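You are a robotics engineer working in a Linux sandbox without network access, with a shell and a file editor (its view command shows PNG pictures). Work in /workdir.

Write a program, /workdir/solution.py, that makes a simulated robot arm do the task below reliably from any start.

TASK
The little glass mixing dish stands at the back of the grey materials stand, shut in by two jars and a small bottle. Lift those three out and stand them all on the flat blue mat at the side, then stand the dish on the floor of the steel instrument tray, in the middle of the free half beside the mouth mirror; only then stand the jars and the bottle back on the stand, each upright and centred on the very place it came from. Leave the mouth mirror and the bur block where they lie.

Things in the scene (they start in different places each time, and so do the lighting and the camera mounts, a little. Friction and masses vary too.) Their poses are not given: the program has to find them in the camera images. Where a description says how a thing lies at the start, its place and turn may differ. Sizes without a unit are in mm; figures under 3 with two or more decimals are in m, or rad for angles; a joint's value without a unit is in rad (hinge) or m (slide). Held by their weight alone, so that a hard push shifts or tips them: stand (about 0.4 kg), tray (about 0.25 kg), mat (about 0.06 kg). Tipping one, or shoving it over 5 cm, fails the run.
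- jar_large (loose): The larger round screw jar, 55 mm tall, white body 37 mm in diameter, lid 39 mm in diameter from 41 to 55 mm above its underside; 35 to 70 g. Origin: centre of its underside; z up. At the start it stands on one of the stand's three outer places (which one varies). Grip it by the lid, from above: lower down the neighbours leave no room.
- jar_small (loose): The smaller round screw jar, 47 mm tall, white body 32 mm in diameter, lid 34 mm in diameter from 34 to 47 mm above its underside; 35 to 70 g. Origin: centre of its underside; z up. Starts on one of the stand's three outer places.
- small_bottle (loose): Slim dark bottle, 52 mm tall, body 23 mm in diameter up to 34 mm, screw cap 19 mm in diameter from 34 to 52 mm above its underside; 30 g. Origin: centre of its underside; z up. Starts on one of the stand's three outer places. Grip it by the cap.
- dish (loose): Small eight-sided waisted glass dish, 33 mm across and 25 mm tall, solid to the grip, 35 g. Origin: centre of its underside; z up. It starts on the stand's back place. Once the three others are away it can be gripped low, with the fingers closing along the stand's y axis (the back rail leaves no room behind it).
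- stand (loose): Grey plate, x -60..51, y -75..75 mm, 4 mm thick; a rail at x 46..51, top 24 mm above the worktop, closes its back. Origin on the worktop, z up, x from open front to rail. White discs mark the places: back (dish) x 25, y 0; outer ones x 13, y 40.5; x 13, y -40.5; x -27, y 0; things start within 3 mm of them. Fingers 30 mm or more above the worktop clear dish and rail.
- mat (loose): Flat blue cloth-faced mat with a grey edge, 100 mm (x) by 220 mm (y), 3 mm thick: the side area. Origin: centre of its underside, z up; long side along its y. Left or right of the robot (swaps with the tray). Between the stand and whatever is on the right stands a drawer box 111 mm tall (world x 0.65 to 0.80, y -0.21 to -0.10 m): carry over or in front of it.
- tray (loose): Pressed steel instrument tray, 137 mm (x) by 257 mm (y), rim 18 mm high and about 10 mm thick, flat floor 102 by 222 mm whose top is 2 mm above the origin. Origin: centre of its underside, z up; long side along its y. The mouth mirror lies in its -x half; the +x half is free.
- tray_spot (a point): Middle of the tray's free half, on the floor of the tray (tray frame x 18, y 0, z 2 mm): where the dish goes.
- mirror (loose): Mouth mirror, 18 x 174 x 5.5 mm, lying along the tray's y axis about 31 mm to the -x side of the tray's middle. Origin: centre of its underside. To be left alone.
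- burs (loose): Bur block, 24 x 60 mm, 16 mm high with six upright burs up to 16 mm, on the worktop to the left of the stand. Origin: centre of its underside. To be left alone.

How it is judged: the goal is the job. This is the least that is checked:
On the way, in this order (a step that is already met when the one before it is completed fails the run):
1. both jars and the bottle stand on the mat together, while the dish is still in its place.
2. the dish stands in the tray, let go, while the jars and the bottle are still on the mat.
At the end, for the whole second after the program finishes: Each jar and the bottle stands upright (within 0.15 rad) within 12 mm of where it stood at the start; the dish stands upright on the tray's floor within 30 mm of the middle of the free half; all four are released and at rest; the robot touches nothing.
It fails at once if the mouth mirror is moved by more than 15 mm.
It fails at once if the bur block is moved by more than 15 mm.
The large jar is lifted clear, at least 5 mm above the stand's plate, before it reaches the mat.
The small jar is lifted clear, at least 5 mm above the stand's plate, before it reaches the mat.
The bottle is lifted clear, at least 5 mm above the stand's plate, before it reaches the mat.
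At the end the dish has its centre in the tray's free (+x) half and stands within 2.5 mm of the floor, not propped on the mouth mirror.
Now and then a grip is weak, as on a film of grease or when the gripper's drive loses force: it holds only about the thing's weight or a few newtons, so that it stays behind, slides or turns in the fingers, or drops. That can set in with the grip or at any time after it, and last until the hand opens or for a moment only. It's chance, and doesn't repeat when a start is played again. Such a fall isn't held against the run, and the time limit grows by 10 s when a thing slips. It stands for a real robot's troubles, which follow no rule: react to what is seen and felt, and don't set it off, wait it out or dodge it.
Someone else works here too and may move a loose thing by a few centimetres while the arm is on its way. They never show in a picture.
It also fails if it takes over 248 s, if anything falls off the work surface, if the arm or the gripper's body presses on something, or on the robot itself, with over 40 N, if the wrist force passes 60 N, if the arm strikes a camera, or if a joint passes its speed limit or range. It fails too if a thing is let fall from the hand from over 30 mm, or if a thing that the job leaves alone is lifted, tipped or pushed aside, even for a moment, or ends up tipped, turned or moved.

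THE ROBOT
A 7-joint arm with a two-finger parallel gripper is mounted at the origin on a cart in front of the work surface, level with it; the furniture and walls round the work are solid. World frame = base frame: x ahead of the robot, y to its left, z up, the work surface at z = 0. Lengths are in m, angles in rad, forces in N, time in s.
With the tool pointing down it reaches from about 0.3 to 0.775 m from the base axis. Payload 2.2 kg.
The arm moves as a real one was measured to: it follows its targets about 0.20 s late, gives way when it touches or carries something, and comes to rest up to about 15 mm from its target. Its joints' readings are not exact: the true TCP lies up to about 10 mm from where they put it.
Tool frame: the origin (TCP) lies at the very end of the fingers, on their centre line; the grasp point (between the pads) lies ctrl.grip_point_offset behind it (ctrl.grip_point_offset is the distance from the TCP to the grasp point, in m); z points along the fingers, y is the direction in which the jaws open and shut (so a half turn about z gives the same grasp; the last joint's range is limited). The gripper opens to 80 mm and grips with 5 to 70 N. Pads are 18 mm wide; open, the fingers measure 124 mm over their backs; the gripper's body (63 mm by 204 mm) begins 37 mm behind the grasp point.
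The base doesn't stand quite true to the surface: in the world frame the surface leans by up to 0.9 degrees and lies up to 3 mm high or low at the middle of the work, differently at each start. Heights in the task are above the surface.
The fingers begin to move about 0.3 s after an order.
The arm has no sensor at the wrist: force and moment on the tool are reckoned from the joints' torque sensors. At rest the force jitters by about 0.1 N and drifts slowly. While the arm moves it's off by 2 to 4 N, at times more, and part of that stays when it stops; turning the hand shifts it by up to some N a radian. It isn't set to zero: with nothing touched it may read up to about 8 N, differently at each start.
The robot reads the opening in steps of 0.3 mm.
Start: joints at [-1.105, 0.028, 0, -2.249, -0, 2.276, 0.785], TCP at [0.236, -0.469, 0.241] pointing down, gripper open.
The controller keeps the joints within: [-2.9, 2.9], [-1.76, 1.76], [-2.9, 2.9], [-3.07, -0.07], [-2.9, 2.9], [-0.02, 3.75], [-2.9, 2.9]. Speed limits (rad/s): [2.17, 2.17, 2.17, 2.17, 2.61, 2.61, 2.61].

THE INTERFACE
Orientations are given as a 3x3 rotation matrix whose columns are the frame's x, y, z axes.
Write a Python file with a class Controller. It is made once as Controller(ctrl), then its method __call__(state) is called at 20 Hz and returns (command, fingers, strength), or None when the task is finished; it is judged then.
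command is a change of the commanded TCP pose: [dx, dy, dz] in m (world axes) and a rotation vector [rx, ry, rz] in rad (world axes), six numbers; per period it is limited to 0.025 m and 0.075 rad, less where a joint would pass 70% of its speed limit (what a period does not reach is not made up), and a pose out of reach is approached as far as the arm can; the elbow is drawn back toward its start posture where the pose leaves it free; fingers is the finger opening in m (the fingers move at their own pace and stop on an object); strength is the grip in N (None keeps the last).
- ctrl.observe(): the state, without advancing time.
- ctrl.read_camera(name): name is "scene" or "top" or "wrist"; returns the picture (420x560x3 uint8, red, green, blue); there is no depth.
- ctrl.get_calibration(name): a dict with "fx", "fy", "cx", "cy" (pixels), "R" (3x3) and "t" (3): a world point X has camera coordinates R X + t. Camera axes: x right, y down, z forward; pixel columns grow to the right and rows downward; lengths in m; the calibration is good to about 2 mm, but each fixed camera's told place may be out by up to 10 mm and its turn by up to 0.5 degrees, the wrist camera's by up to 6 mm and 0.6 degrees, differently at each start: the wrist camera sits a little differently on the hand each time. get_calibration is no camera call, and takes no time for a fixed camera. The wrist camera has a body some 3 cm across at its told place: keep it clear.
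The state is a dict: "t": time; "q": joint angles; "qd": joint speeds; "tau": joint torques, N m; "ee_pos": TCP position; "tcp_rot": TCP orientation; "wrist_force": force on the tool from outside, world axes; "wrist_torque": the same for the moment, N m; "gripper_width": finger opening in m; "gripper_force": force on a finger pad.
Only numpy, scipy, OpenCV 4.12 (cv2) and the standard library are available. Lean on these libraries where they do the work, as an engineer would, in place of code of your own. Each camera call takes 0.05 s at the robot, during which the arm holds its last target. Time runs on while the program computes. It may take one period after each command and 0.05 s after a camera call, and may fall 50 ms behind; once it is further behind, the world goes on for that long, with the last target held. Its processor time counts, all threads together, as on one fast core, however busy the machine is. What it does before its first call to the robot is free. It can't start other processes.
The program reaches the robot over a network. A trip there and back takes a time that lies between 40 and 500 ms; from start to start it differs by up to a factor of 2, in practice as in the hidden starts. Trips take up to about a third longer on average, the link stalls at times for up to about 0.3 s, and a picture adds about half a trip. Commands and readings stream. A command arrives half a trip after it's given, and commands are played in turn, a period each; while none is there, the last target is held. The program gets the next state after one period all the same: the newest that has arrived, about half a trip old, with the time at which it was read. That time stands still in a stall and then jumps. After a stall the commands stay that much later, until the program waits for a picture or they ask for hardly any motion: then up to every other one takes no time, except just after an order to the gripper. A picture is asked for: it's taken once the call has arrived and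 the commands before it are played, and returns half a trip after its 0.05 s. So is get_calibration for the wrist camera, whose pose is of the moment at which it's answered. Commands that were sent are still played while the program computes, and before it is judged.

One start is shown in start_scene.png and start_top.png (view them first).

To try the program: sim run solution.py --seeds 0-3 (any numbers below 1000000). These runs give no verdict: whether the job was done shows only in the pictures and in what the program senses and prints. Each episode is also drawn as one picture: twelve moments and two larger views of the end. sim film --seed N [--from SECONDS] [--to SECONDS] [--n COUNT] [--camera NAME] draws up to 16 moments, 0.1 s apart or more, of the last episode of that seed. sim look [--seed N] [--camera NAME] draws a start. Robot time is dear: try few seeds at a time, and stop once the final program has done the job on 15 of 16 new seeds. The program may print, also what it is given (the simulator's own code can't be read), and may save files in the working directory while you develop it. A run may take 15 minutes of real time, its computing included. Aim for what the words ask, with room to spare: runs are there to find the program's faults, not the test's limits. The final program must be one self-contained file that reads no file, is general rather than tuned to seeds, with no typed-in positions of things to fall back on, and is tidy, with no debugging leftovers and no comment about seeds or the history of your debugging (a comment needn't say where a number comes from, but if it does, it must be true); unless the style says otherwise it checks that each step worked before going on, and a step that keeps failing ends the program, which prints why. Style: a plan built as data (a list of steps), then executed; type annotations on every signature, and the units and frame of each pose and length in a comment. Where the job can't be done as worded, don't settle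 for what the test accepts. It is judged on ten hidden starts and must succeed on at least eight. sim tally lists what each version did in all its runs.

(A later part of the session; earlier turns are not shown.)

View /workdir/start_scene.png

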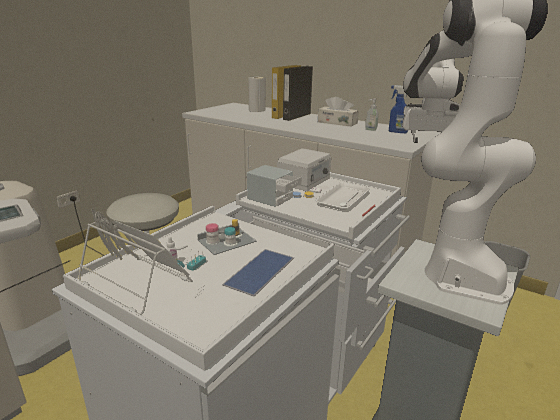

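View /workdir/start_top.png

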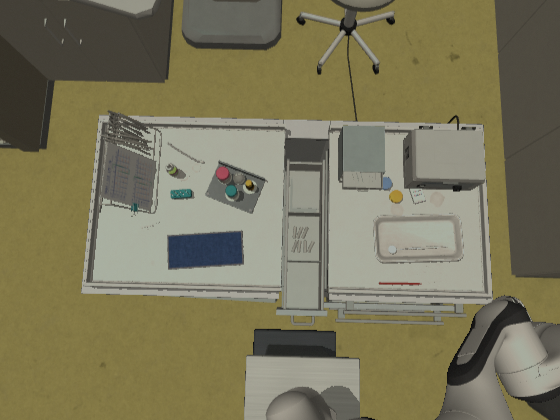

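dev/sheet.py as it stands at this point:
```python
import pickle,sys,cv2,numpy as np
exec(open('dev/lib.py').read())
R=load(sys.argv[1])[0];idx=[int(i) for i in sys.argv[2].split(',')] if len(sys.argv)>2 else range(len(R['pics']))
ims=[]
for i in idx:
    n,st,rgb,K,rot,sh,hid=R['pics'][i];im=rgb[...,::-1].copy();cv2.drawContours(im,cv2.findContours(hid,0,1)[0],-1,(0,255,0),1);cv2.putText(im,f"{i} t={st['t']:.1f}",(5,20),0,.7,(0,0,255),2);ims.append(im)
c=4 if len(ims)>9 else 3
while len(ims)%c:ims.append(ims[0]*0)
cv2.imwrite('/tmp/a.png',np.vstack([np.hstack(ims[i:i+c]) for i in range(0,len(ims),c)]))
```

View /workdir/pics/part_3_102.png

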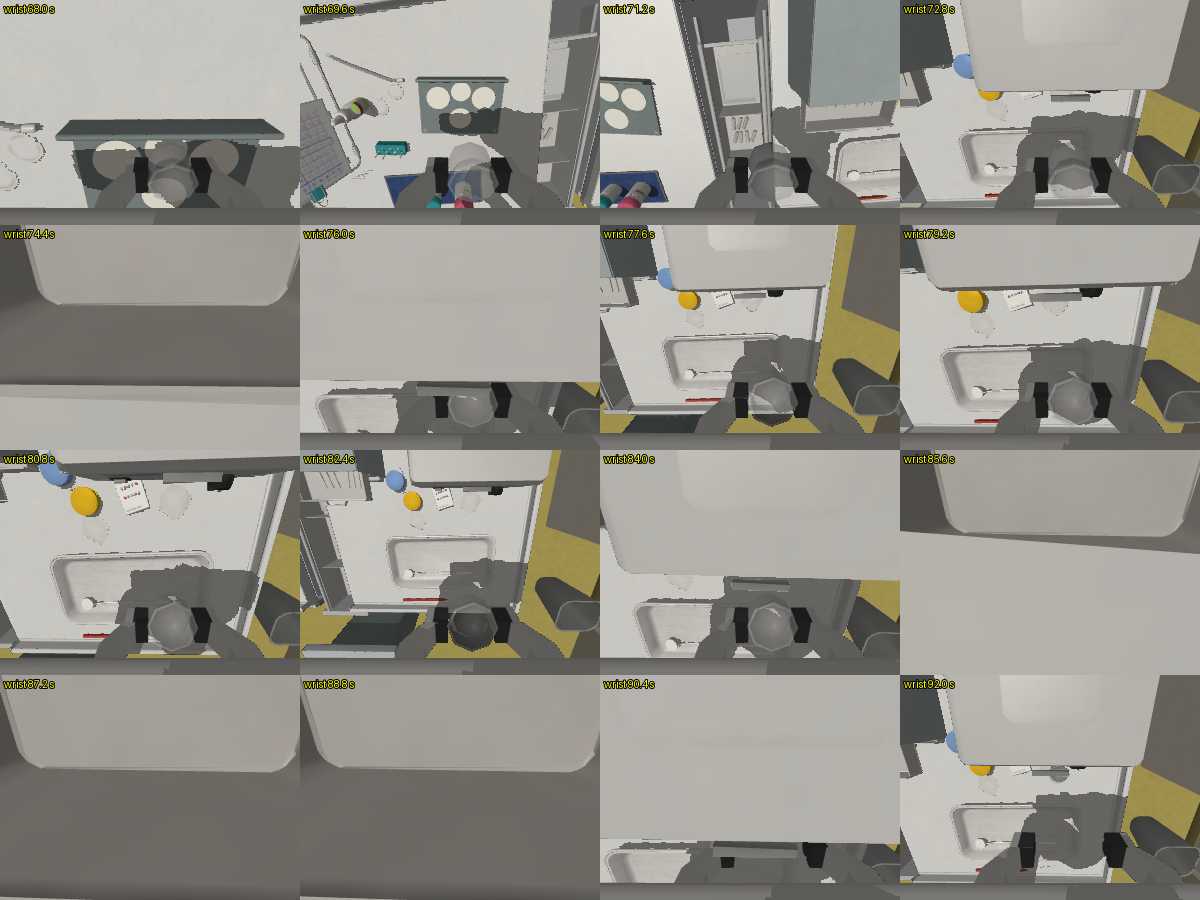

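```bash
cd /workdir && (cat dev/run.py; echo "def build_plan(scene): return []") > dev/survey.py && sim run dev/survey.py --seeds 102 && f=$(ls -t data/r*.txt | head -1) && cut -c1-200 $f && python3 dev/sheet.py ${f%.txt}.pkl 0,1,2,3
```

View /tmp/a.png

```text
seed 102: ran (15.26 s, 1.23 s of it while the program computed)
  peaks (forces smoothed over 0.04 s; joint_speed as a share of its limit): {'wrist_N': 2.04, 'joint_speed': 0.39}; upsets: ['mat was moved 26 mm at 9.1 s']
  printed:
    saved data/r2170625_933
     13.6 s  done
seed 102 drawn, picture: /workdir/pics/film_24_102.png
1 run
0.42 PIC 0 top_view
0.42 top stand [658.1 223.6   0. ] -8.00 1.00
0.42 top mat [481.  300.5   0. ] -2.59 1.00
0.42 top tray [ 600.3 -394.9    0. ] 0.12 0.57
1.41 route 1 [  236.   -469.2   241.3 -1104.8    -0.2     0. ] [ 405.6 -432.   200.6 -552.4   -0.1    0. ] [ 575.3 -394.9  160.     0.     0.     0. ]
4.31 PIC 1 wrist_view
5.37 PIC 2 wrist_view
5.37 fixture tray [ 580.6 -416.3  -13.7] 0.99 moved [-19.7 -21.5 -13.7] share [0.25, 0.37, 0.42, 0.4]
5.37 route 1 [ 575.3 -394.9  160.     0.     0.     0. ] [ 557.8 -379.9  160.     0.     0.     0. ] [ 540.3 -364.9  160.     0.     0.     0. ]
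6.75 PIC 3 wrist_view
6.75 fixture tray [ 598.  -409.    -4.6] 1.05 moved [ -2.3 -14.2  -4.6] share [0.46, 0.56, 0.47, 0.32]
6.75 route 1 [ 540.3 -364.9  160.     0.     0.     0. ] [498.1 -32.2 160.    0.    0.    0. ] [456.  300.5 160.    0.    0.    0. ]
10.40 PIC 4 wrist_view
11.53 PIC 5 wrist_view
11.53 fixture mat [455.6 302.2   2.4] -1.57 moved [-25.4   1.7   2.4] share [0.37, 1.0, 0.42, 0.0]
11.53 route 1 [456.  300.5 160.    0.    0.    0. ] [544.5 262.1 160.    0.    0.    0. ] [633.1 223.6 160.    0.    0.    0. ]
13.62 PIC 6 wrist_view
13.62 fixture stand [658.8 215.9   2.8] -7.15 moved [ 0.8 -7.8  2.8] share [0.94, 0.94, 0.46, 0.38]
13.62 fits large jar [(1.0, 'None', 5), (1.0, 'None', 5)]
13.62 thing large jar [676.1 256.2   6.8] 13.99 moved [-4.6 -0.8 -0. ] share 1.00 
13.62 fits small jar [(1.0, 'None', 4), (1.0, 'None', 4)]
13.62 thing small jar [664.4 174.5   6.8] -15.10 moved [-4.2 -0.4 -0. ] share 1.00 
13.62 fits bottle [(1.0, 'None', 5), (1.0, 'None', 5), (0.0, 'None', 14)]
13.62 thing bottle [628.3 221.7   6.8] -16.40 moved [-4.4 -1.1  0. ] share 1.00 
13.62 home large jar [12.2 42.2  4. ] [-4.4 -1.3 -0. ]
13.62 home small jar [ 10.7 -40.3   4. ] [-4.1 -0.9 -0. ]
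13.62 home bottle [-31.    1.9   4. ] [-4.2 -1.7  0. ]
13.62 PRINT  13.6 s  done
```

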